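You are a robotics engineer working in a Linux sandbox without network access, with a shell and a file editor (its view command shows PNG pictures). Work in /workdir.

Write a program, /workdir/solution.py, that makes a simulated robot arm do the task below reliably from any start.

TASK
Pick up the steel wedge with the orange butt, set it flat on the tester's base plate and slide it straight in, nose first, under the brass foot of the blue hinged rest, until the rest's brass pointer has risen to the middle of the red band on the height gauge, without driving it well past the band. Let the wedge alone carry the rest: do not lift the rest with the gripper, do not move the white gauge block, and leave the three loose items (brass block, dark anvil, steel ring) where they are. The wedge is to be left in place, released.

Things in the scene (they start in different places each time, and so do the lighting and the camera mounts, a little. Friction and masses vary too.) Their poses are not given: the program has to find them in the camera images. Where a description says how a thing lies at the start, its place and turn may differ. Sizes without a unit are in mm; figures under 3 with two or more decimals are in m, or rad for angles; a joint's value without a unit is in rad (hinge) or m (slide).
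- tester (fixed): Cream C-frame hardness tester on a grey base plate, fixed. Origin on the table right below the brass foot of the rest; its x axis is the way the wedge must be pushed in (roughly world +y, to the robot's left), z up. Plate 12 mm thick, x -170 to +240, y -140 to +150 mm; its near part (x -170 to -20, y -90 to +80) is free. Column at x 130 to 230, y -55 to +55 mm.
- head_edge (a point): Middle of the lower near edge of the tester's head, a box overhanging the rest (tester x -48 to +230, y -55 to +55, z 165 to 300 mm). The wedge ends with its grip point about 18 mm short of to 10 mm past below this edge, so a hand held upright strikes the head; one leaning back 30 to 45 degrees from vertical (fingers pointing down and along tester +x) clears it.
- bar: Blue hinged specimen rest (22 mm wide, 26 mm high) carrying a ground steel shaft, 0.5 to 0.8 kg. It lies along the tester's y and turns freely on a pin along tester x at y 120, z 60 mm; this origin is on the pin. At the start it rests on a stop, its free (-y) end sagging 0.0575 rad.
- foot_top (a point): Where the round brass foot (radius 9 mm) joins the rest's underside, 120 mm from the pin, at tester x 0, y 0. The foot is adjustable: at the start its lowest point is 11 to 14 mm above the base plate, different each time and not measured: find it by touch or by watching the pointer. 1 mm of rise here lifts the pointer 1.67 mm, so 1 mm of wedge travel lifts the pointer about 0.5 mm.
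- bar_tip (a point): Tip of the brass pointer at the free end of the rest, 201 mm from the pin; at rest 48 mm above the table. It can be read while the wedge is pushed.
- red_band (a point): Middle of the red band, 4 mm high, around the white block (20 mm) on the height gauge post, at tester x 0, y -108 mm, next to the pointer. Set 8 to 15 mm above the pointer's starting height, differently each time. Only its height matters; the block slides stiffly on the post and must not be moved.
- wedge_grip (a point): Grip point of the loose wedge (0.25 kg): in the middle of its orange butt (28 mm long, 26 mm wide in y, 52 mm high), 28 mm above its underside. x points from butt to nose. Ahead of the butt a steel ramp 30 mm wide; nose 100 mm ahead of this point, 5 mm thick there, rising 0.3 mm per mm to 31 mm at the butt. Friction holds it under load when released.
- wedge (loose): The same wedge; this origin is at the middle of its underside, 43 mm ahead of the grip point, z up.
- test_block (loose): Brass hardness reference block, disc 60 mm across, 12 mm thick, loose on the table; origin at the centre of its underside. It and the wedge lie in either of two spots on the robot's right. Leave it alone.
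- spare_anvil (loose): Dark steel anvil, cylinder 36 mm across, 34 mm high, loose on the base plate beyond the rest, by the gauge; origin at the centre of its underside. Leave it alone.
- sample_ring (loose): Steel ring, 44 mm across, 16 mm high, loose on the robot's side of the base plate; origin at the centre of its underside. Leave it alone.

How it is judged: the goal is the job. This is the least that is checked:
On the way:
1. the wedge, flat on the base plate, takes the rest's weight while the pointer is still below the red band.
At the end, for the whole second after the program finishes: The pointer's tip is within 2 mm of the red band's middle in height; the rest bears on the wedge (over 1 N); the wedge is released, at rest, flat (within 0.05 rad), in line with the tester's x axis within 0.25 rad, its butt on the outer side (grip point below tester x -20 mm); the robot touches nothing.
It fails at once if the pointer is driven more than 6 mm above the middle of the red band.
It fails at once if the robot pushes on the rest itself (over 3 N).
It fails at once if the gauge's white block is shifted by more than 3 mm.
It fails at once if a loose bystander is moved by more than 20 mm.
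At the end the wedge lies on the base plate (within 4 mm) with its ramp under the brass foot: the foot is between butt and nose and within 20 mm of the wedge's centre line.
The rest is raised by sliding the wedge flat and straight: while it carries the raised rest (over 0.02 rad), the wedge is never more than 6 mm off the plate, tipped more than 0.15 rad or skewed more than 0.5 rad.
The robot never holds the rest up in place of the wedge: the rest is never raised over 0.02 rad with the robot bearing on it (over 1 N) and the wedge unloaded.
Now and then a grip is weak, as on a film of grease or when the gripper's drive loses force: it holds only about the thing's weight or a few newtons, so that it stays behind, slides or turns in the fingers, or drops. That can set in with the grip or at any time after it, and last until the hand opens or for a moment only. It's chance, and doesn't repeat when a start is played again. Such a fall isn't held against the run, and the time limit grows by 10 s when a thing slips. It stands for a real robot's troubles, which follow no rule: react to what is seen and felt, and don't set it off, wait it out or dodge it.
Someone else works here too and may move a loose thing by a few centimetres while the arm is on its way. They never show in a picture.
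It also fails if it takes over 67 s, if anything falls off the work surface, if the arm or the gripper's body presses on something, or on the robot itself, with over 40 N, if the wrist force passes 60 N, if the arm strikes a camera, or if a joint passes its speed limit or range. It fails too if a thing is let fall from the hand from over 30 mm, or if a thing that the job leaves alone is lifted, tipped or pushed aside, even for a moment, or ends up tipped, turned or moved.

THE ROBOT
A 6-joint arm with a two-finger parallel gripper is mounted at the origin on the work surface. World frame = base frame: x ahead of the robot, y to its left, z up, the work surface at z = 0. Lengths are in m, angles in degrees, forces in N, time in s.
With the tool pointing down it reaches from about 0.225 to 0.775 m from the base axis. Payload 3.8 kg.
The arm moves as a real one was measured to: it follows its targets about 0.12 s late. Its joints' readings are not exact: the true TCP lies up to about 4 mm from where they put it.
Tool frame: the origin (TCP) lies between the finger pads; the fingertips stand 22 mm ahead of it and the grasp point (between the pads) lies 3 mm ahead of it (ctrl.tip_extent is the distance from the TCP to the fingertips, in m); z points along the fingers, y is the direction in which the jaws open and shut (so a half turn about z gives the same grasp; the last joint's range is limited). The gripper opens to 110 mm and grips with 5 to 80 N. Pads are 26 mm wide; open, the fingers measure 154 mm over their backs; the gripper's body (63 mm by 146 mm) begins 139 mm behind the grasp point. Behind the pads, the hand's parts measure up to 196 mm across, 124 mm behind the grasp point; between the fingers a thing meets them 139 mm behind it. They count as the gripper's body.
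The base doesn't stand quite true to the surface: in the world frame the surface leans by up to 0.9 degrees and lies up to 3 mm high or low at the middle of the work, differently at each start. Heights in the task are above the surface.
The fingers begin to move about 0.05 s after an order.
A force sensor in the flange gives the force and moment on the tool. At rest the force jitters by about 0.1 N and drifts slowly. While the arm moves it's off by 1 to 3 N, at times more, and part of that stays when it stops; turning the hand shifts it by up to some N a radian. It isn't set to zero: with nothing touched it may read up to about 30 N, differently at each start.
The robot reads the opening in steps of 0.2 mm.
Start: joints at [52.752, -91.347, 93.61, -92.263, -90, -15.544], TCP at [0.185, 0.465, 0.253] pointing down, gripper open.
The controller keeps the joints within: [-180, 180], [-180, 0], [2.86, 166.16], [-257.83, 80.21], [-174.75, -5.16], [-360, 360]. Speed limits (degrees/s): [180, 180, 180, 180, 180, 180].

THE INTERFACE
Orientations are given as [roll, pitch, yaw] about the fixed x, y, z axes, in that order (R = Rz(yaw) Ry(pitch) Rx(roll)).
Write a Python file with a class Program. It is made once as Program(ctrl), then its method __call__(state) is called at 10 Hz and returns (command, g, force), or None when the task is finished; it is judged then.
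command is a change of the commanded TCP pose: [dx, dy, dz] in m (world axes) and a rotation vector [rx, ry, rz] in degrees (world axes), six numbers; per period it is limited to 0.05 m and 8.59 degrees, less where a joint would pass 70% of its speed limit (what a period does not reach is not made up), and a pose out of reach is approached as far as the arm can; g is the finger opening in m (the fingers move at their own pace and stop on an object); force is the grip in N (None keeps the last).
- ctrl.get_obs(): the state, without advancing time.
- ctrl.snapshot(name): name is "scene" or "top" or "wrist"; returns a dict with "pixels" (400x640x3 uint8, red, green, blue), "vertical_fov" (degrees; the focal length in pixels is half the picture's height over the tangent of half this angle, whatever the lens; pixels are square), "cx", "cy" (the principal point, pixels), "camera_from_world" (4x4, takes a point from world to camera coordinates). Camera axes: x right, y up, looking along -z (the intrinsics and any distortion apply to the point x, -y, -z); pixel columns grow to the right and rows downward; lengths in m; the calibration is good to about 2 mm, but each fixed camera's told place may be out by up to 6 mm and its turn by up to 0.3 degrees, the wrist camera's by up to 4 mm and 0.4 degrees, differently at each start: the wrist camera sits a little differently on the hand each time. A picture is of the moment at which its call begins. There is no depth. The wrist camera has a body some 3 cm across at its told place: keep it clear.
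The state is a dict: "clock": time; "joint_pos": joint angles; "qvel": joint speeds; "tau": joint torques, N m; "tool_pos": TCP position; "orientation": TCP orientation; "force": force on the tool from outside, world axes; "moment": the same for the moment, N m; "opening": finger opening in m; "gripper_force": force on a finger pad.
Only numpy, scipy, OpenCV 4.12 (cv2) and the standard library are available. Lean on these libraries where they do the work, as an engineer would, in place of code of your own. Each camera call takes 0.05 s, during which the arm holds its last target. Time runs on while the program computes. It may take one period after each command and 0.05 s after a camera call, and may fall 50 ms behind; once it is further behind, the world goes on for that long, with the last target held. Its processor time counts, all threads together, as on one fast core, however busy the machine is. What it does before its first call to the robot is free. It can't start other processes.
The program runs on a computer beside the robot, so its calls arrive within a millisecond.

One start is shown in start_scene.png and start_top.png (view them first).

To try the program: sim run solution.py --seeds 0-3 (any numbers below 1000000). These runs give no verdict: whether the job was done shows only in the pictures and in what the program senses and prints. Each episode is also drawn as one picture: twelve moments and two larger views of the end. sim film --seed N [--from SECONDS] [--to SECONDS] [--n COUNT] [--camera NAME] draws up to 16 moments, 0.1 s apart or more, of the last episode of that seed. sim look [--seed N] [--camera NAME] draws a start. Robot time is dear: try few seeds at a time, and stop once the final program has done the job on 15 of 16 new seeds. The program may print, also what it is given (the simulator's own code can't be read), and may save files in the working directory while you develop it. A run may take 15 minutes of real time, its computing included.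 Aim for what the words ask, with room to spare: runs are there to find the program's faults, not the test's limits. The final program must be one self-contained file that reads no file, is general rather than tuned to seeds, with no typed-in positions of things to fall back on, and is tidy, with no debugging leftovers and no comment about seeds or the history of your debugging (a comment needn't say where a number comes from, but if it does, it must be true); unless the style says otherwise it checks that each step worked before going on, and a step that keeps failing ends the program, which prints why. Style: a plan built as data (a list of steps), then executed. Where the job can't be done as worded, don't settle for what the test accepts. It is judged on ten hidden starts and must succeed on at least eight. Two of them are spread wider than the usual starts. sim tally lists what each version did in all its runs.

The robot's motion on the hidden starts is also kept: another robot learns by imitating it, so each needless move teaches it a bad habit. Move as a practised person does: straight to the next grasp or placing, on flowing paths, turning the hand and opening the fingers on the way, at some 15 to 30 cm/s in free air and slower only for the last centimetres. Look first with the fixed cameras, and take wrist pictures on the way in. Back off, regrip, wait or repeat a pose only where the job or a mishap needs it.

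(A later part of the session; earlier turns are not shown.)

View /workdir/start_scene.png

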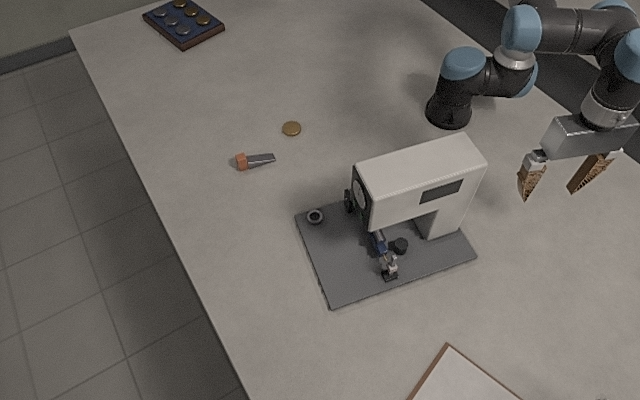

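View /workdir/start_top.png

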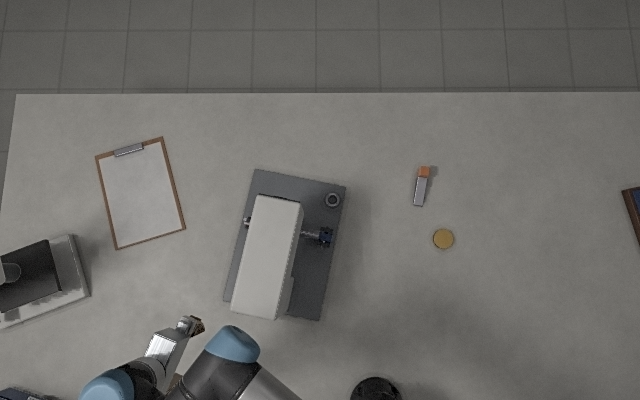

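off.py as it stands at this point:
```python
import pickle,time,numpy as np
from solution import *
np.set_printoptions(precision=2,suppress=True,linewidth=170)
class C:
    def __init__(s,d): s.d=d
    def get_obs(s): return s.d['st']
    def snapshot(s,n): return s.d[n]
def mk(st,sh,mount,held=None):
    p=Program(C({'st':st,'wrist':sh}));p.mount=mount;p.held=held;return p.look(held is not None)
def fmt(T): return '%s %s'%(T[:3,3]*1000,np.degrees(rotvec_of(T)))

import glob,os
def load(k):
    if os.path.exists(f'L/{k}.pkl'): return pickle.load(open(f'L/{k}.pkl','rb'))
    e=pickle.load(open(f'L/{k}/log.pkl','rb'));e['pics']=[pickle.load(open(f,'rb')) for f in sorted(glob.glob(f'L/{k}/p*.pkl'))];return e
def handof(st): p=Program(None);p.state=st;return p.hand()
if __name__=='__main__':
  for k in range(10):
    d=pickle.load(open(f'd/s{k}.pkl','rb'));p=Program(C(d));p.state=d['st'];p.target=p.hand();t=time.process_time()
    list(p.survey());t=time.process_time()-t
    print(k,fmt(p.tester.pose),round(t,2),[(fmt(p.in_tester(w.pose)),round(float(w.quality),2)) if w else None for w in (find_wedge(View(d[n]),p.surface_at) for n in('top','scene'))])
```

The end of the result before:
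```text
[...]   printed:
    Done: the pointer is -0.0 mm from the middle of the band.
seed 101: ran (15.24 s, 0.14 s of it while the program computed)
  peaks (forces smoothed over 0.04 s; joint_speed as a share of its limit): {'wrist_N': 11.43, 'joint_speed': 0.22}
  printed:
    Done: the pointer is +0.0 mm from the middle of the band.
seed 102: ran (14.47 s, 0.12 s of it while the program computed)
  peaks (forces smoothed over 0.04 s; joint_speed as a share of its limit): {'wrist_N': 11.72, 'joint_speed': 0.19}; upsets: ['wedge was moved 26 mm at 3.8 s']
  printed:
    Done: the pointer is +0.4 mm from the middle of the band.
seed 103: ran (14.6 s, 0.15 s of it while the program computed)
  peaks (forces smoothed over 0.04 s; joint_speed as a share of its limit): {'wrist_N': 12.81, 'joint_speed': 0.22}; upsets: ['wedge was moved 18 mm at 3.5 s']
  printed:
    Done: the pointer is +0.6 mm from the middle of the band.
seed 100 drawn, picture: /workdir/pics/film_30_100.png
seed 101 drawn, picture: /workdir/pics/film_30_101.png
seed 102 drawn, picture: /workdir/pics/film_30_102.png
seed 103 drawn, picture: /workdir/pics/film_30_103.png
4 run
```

```bash
cd /workdir && cat > ends.py <<'EOF'
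import sys,glob,cv2,numpy as np,os
rows=[]
for s in sys.argv[1:]:
    f=max(glob.glob(f'pics/film_*_{s}.png'),key=os.path.getmtime);im=cv2.imread(f)
    w=im[675:1125,:600].copy();z=cv2.resize(w[235:355,170:330],(600,450),interpolation=cv2.INTER_CUBIC)
    cv2.putText(w,s,(500,30),0,1,(0,255,255),2);rows.append(np.hstack([w,z,im[675:1125,750:1050]]))
cv2.imwrite('a.png',np.vstack(rows))
EOF
python3 ends.py 100 101 102 103
```

View /workdir/a.png

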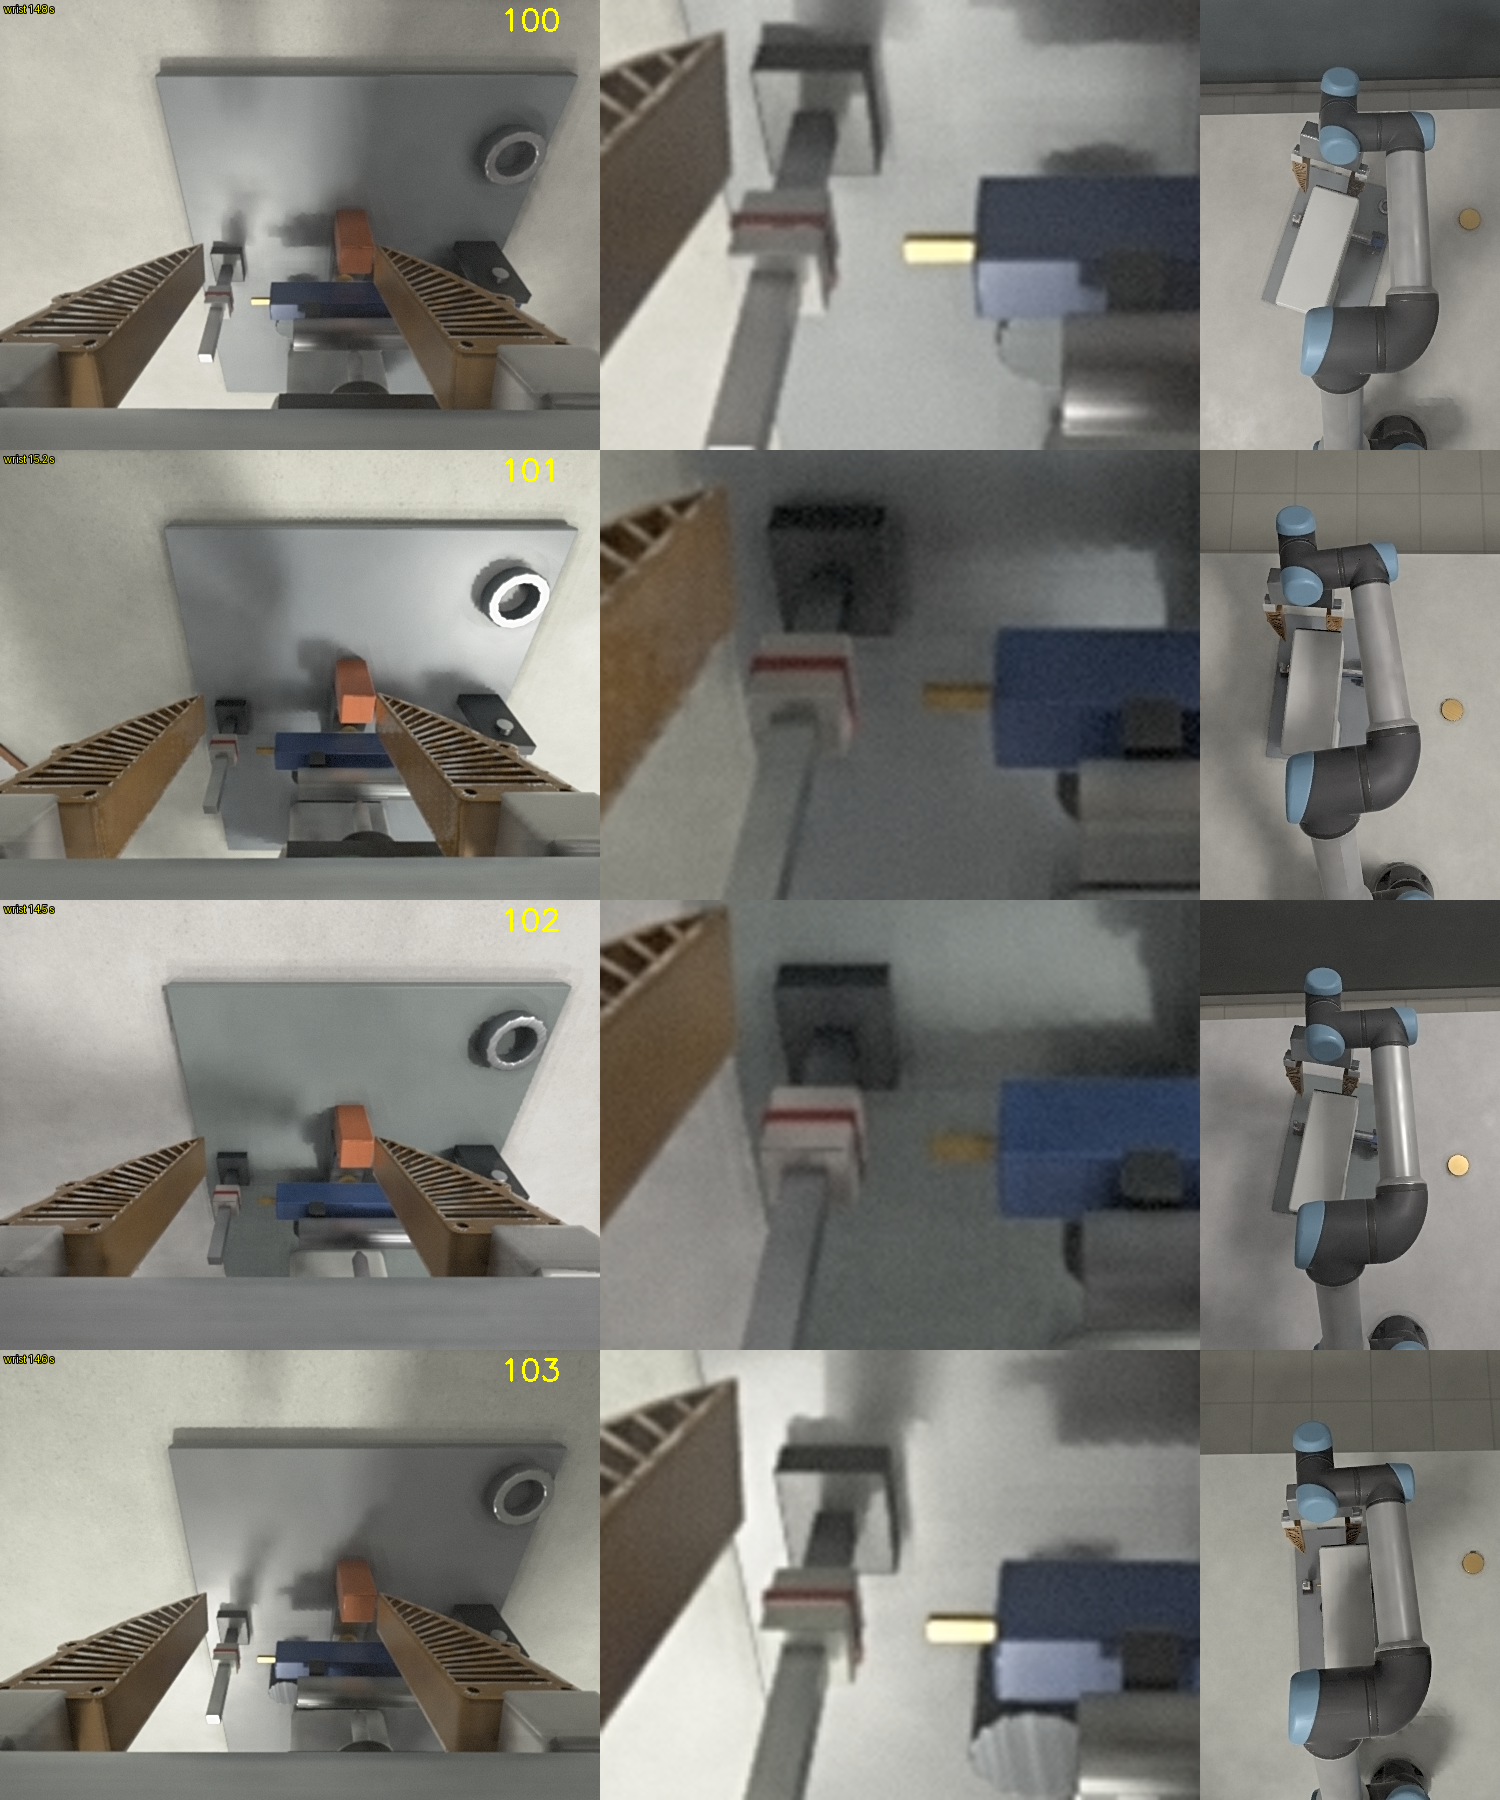

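```bash
cd /workdir && sim run solution.py --seeds 104-107 | grep -v drawn; python3 ends.py 104 105 106 107
```

View /workdir/a.png

```text
seed 104: ran (14.46 s, 0.11 s of it while the program computed)
  peaks (forces smoothed over 0.04 s; joint_speed as a share of its limit): {'wrist_N': 12.59, 'joint_speed': 0.22}
  printed:
    Done: the pointer is -0.0 mm from the middle of the band.
seed 105: stopped at 0.88 s: the force at the wrist passed 60 N (0.88 s, 0.15 s of it while the program computed)
  peaks (forces smoothed over 0.04 s; joint_speed as a share of its limit): {'wrist_N': 60.31, 'joint_speed': 0.17}
seed 106: ran (15.42 s, 0.17 s of it while the program computed)
  peaks (forces smoothed over 0.04 s; joint_speed as a share of its limit): {'wrist_N': 16.26, 'joint_speed': 0.22}
  printed:
    Done: the pointer is +0.8 mm from the middle of the band.
seed 107: ran (14.82 s, 0.12 s of it while the program computed)
  peaks (forces smoothed over 0.04 s; joint_speed as a share of its limit): {'wrist_N': 11.53, 'joint_speed': 0.19}
  printed:
    Done: the pointer is +0.0 mm from the middle of the band.
4 run
```

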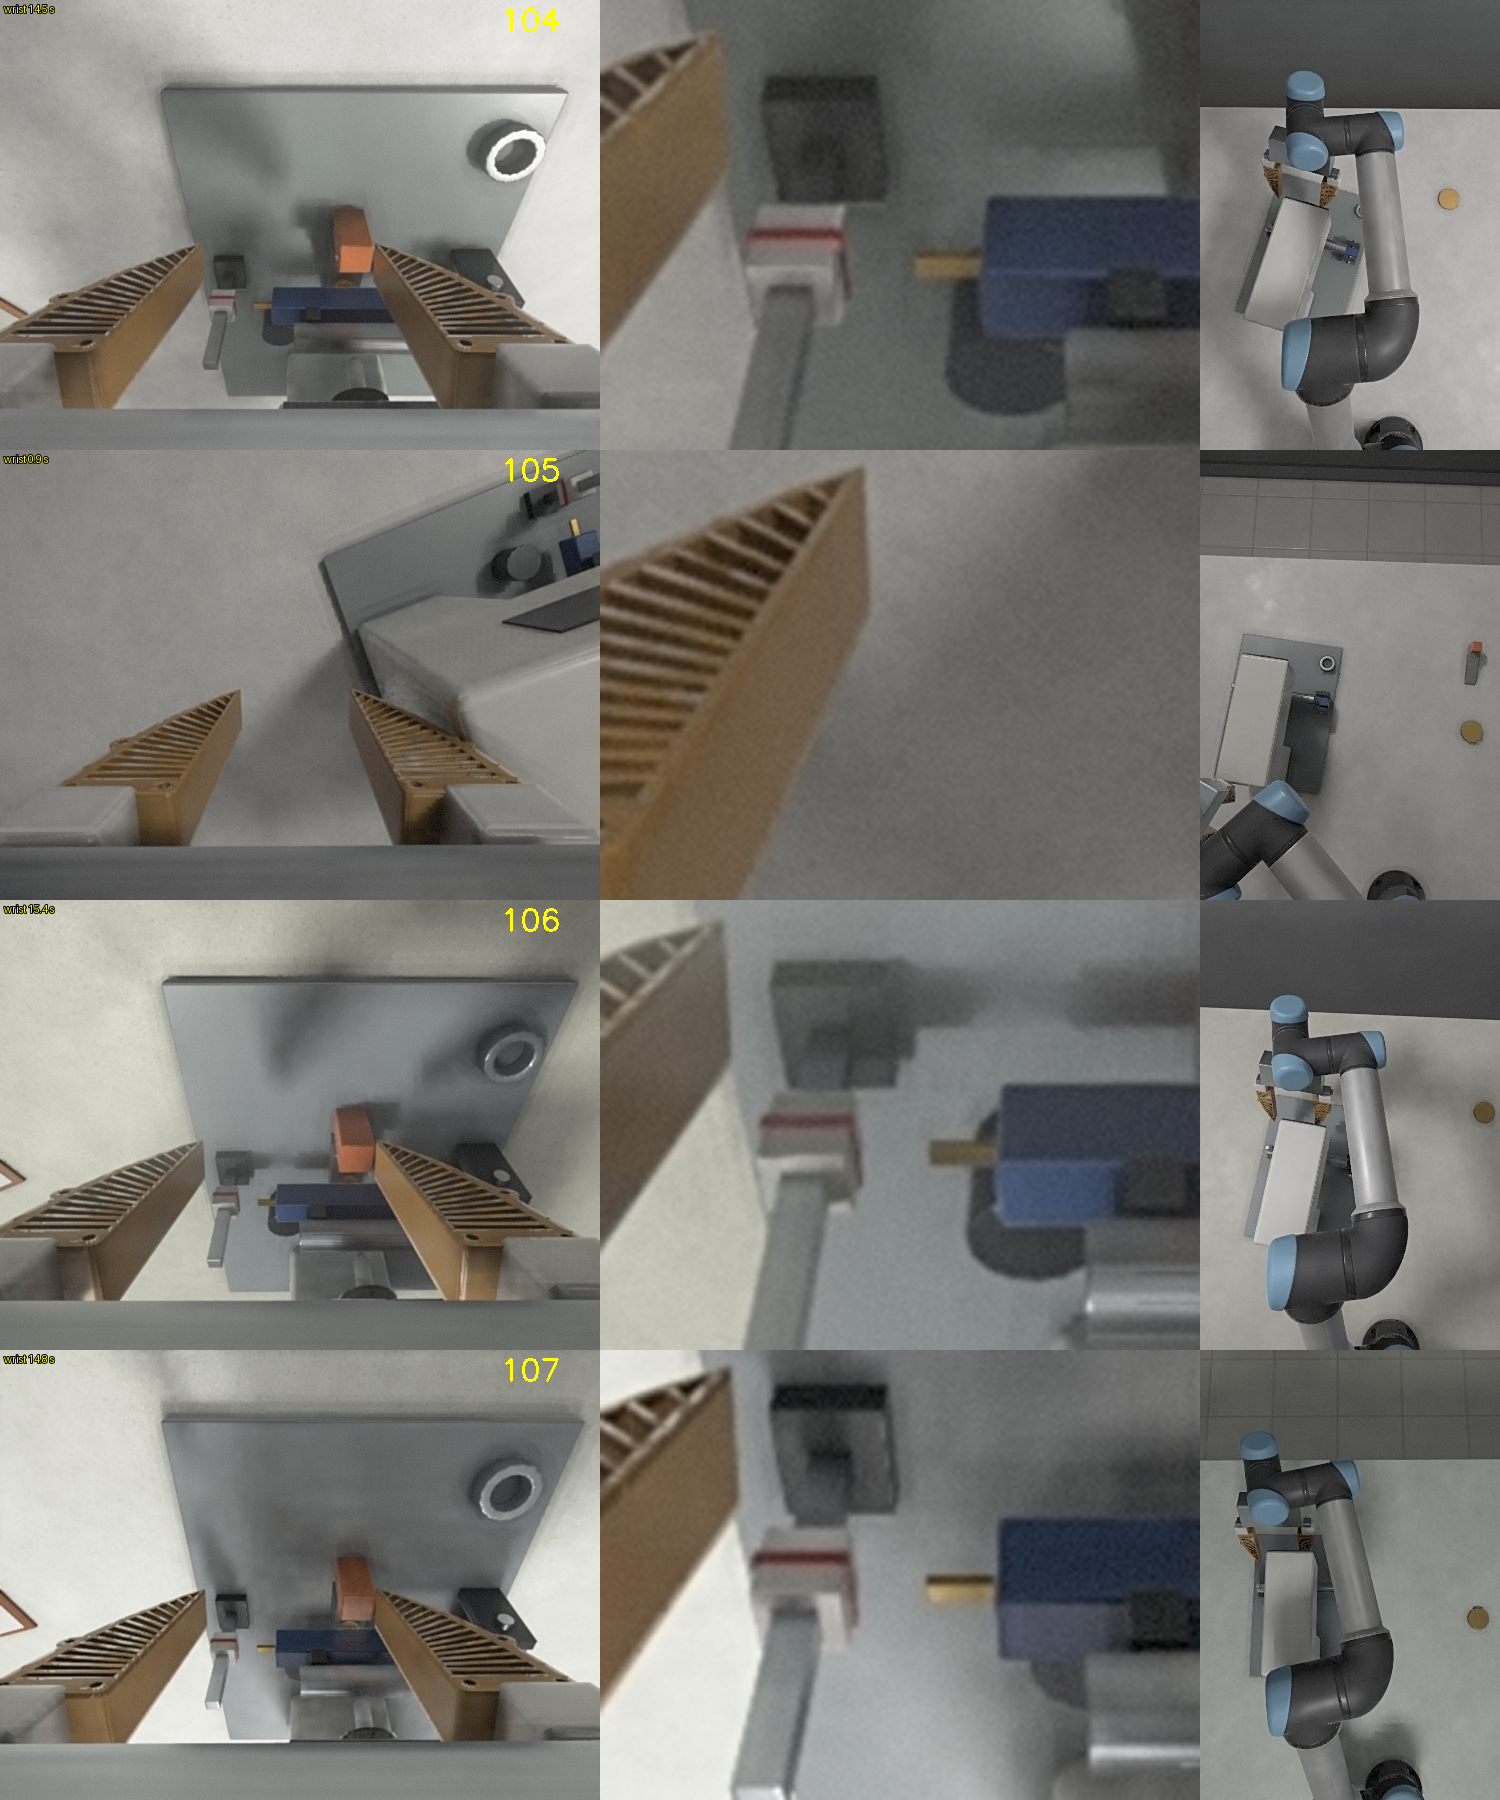

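```bash
cd /workdir && sim film --seed 105 --n 6; cat kin.py; ls d; cat probe.py
```

View /workdir/pics/film_34_105.png

```text
picture: /workdir/pics/part_2_105.png
from off import *
from util import fk
rng=np.random.default_rng(0)
def arm(H):
    w=H[:3,3]-.32*H[:3,2];q1=np.arctan2(w[1],w[0])-np.arcsin(.134/norm(w[:2]));a=np.array([np.cos(q1),np.sin(q1),0]);up=np.array([0,0,1.]);l=np.cross(up,a)
    k=np.cross(H[:3,2],l);k/=norm(k);w1=w-.1*k;sh=np.array([0,0,.163]);sp=w1-.134*l-sh;L=norm(sp);Lc=min(L,.8169)
    r=np.arctan2(sp@up,sp@a)+np.arccos((.425**2+Lc**2-.392**2)/(2*.425*Lc));el=sh+.425*(np.cos(r)*a+np.sin(r)*up)
    q3=np.pi-np.arccos((.425**2+.392**2-Lc**2)/(2*.425*.392))
    return L,q3,[(sh+.138*l,el+.138*l,.055),(el,el+.138*l,.06),(el,w1-.134*l,.042),(w1-.134*l,w1,.045),(w1,w,.045),(w,w+.1*H[:3,2],.042)]
def pts(so):
    return np.vstack([np.linspace(a,b,8) for a,b in so.edges])
GAUGE=box((-17,17),(-125,-91),(12,135));BRK=box((-22,22),(100,142),(12,78));BAR=box((-11,11),(-81,130),(36,95));RING=box((-155,-90),(85,145),(12,28))
hp={op:np.vstack([pts(s) for s in hand_solids(op)[1:]]+[pts(box((-31.5,31.5),(-73,73),(-220,-136))),pts(box((-86,-56),(-22,8),(-214,-184)))]) for op in (.11,.07,.026)}
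wp=np.vstack([pts(BUTT),pts(RAMP)])
st=pickle.load(open('d/s0.pkl','rb'))['st'];res=[]
for n in range(300):
    p=Program(None);p.state=st;p.target=p.hand()
    T=pose((rng.uniform(.45,.68),rng.uniform(.08,.38),0),(0,0,np.radians(rng.uniform(150,192))))
    W=pose((rng.uniform(.45,.74),rng.uniform(-.27,-.08),0),(0,0,np.radians(rng.uniform(135,205))))
    if (inv(T)@W)[1,3]<.19: continue
    p.tester=Track(None,T,0);p.wedge=Track(None,W,0);Ti=inv(T)
    try:p.held=p.choose_grasp()
    except Mishap as m: print('no',T[:2,3],np.degrees(yaw_of(T)),W[:2,3],[arm_fits(X@hand_on_wedge(0),T) for X in [W]+[x for x,_ in p.carry_route(W)]]);continue
    A=trajectory(p.approach_route(W@p.held),.1);Cc=trajectory([(W@p.held,.15)]+[(X@p.held,v) for X,v in p.carry_route(W)],.15)
    o={}
    for nm,path,op in (('a',A,.07),('c',Cc,.026)):
        R=[arm(H) for H in path];o[nm+'L']=-max(r[0] for r in R)*1e3;o[nm+'dq3']=-np.degrees(np.abs(np.diff([r[1] for r in R])).max())
        o[nm+'arm']=min(HEAD.distance(apply(Ti,np.linspace(a,b,12))).min()-rad for r in R for a,b,rad in r[2])*1e3
        o[nm+'hand']=min(s.distance(apply(Ti@H,hp[op])).min() for H in path for s in (HEAD,COLUMN,GAUGE,BRK,BAR,RING))*1e3
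    o['wedge']=min(s.distance(apply(Ti@H@inv(p.held),wp)).min() for H in Cc[:-3] for s in (BRK,BAR,RING))*1e3
    o['-T']=-len(A);o['lean']=np.degrees(np.arcsin(p.held[0,2]))
    res.append((o,T[:2,3],round(np.degrees(yaw_of(T))),(Ti@W)[:2,3],W[:2,3],round(np.degrees(yaw_of(Ti@W)))))
print(len(res))
for k in res[0][0]:
    r=sorted(res,key=lambda r:r[0][k]);print(k,[round(float(r[i][0][k]),1) for i in (0,2,8,20,len(r)//2)],r[0][1:],round(r[0][0]['lean']))
s0.pkl
s1.pkl
s2.pkl
s3.pkl
s4.pkl
s5.pkl
s6.pkl
s7.pkl
s8.pkl
s9.pkl
import numpy as np, pickle, time, os
class Program:
    def __init__(s,ctrl):
        s.c=ctrl
    def __call__(s,st):
        np.set_printoptions(precision=4,suppress=True)
        d={n:s.c.snapshot(n) for n in ("scene","top","wrist")}
        d['st']=st
        k=len(os.listdir('d'))
        pickle.dump(d,open(f'd/s{k}.pkl','wb'))
        if k<2:
            print(st, s.c.tip_extent, dir(s.c))
            for n in ("scene","top","wrist"):
                print(n,{a:b for a,b in d[n].items() if a!='pixels'}); print(np.linalg.inv(d[n]['camera_from_world']))
        return None
```

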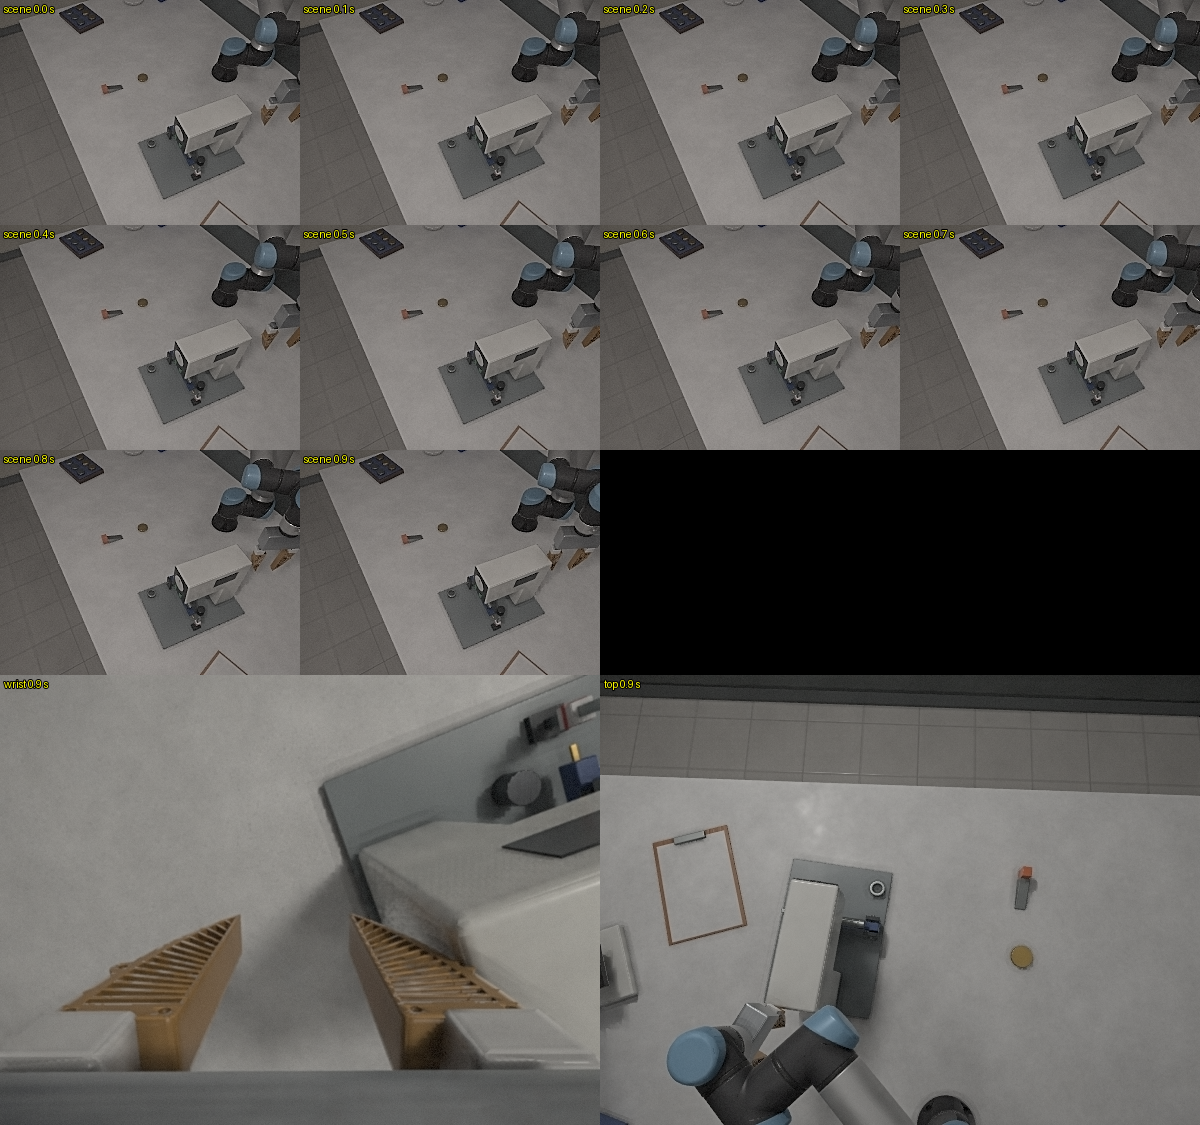

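```bash
cd /workdir && sim run probe.py --seeds 105 | head -3; cat > t11.py <<'EOF'
from off import *
d=pickle.load(open('d/s10.pkl','rb'));p=Program(C(d));p.state=d['st'];p.target=p.hand();list(p.survey())
print(fmt(p.tester.pose),fmt(p.wedge.pose));p.held=p.choose_grasp()
R=p.approach_route(levelled(p.wedge.pose)@p.held)
for T,v in R: print(T[:3,3],p.in_tester(T)[:3,3],v)
for T in trajectory(R,.1)[:10]: print(p.in_tester(T)[:3,3]*1e3)
o=[]
for n in('top','scene'):
    v=View(d[n]);im=d[n]['pixels'][...,::-1].copy();im=cv2.resize(im,None,fx=2,fy=2)
    for s in(PLATE,HEAD):
        for a,b in s.edges: cv2.line(im,*[tuple((2*v.project(apply(p.tester.pose,q))).astype(int).tolist()) for q in(a,b)],(0,255,0))
    o.append(im)
cv2.imwrite('a.png',np.vstack(o))
EOF
python3 t11.py
```

View /workdir/a.png

```text
seed 105: ran (1.45 s)
  peaks (forces smoothed over 0.04 s; joint_speed as a share of its limit): {'wrist_N': 0.04, 'joint_speed': 0.0}
1 run
[448.42 333.69   0.02] [ 0.    0.   -6.36] [ 681.   -204.67   -0.01] [  0.     0.01 173.37]
[0.18 0.46 0.25] [-0.28  0.1   0.25] 0.28
[ 0.73 -0.21  0.11] [ 0.34 -0.51  0.11] 0.18
[ 0.69 -0.21  0.04] [ 0.3  -0.51  0.04] 0.05
[-269.63   94.11  251.57]
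[-262.84   87.34  250.03]
[-255.71   80.22  248.41]
[-239.88   64.44  244.83]
[-222.4    47.    240.86]
[-204.56   29.21  236.82]
[-186.91   11.6   232.82]
[-169.44   -5.82  228.86]
[-152.16  -23.05  224.94]
[-135.06  -40.11  221.06]
```

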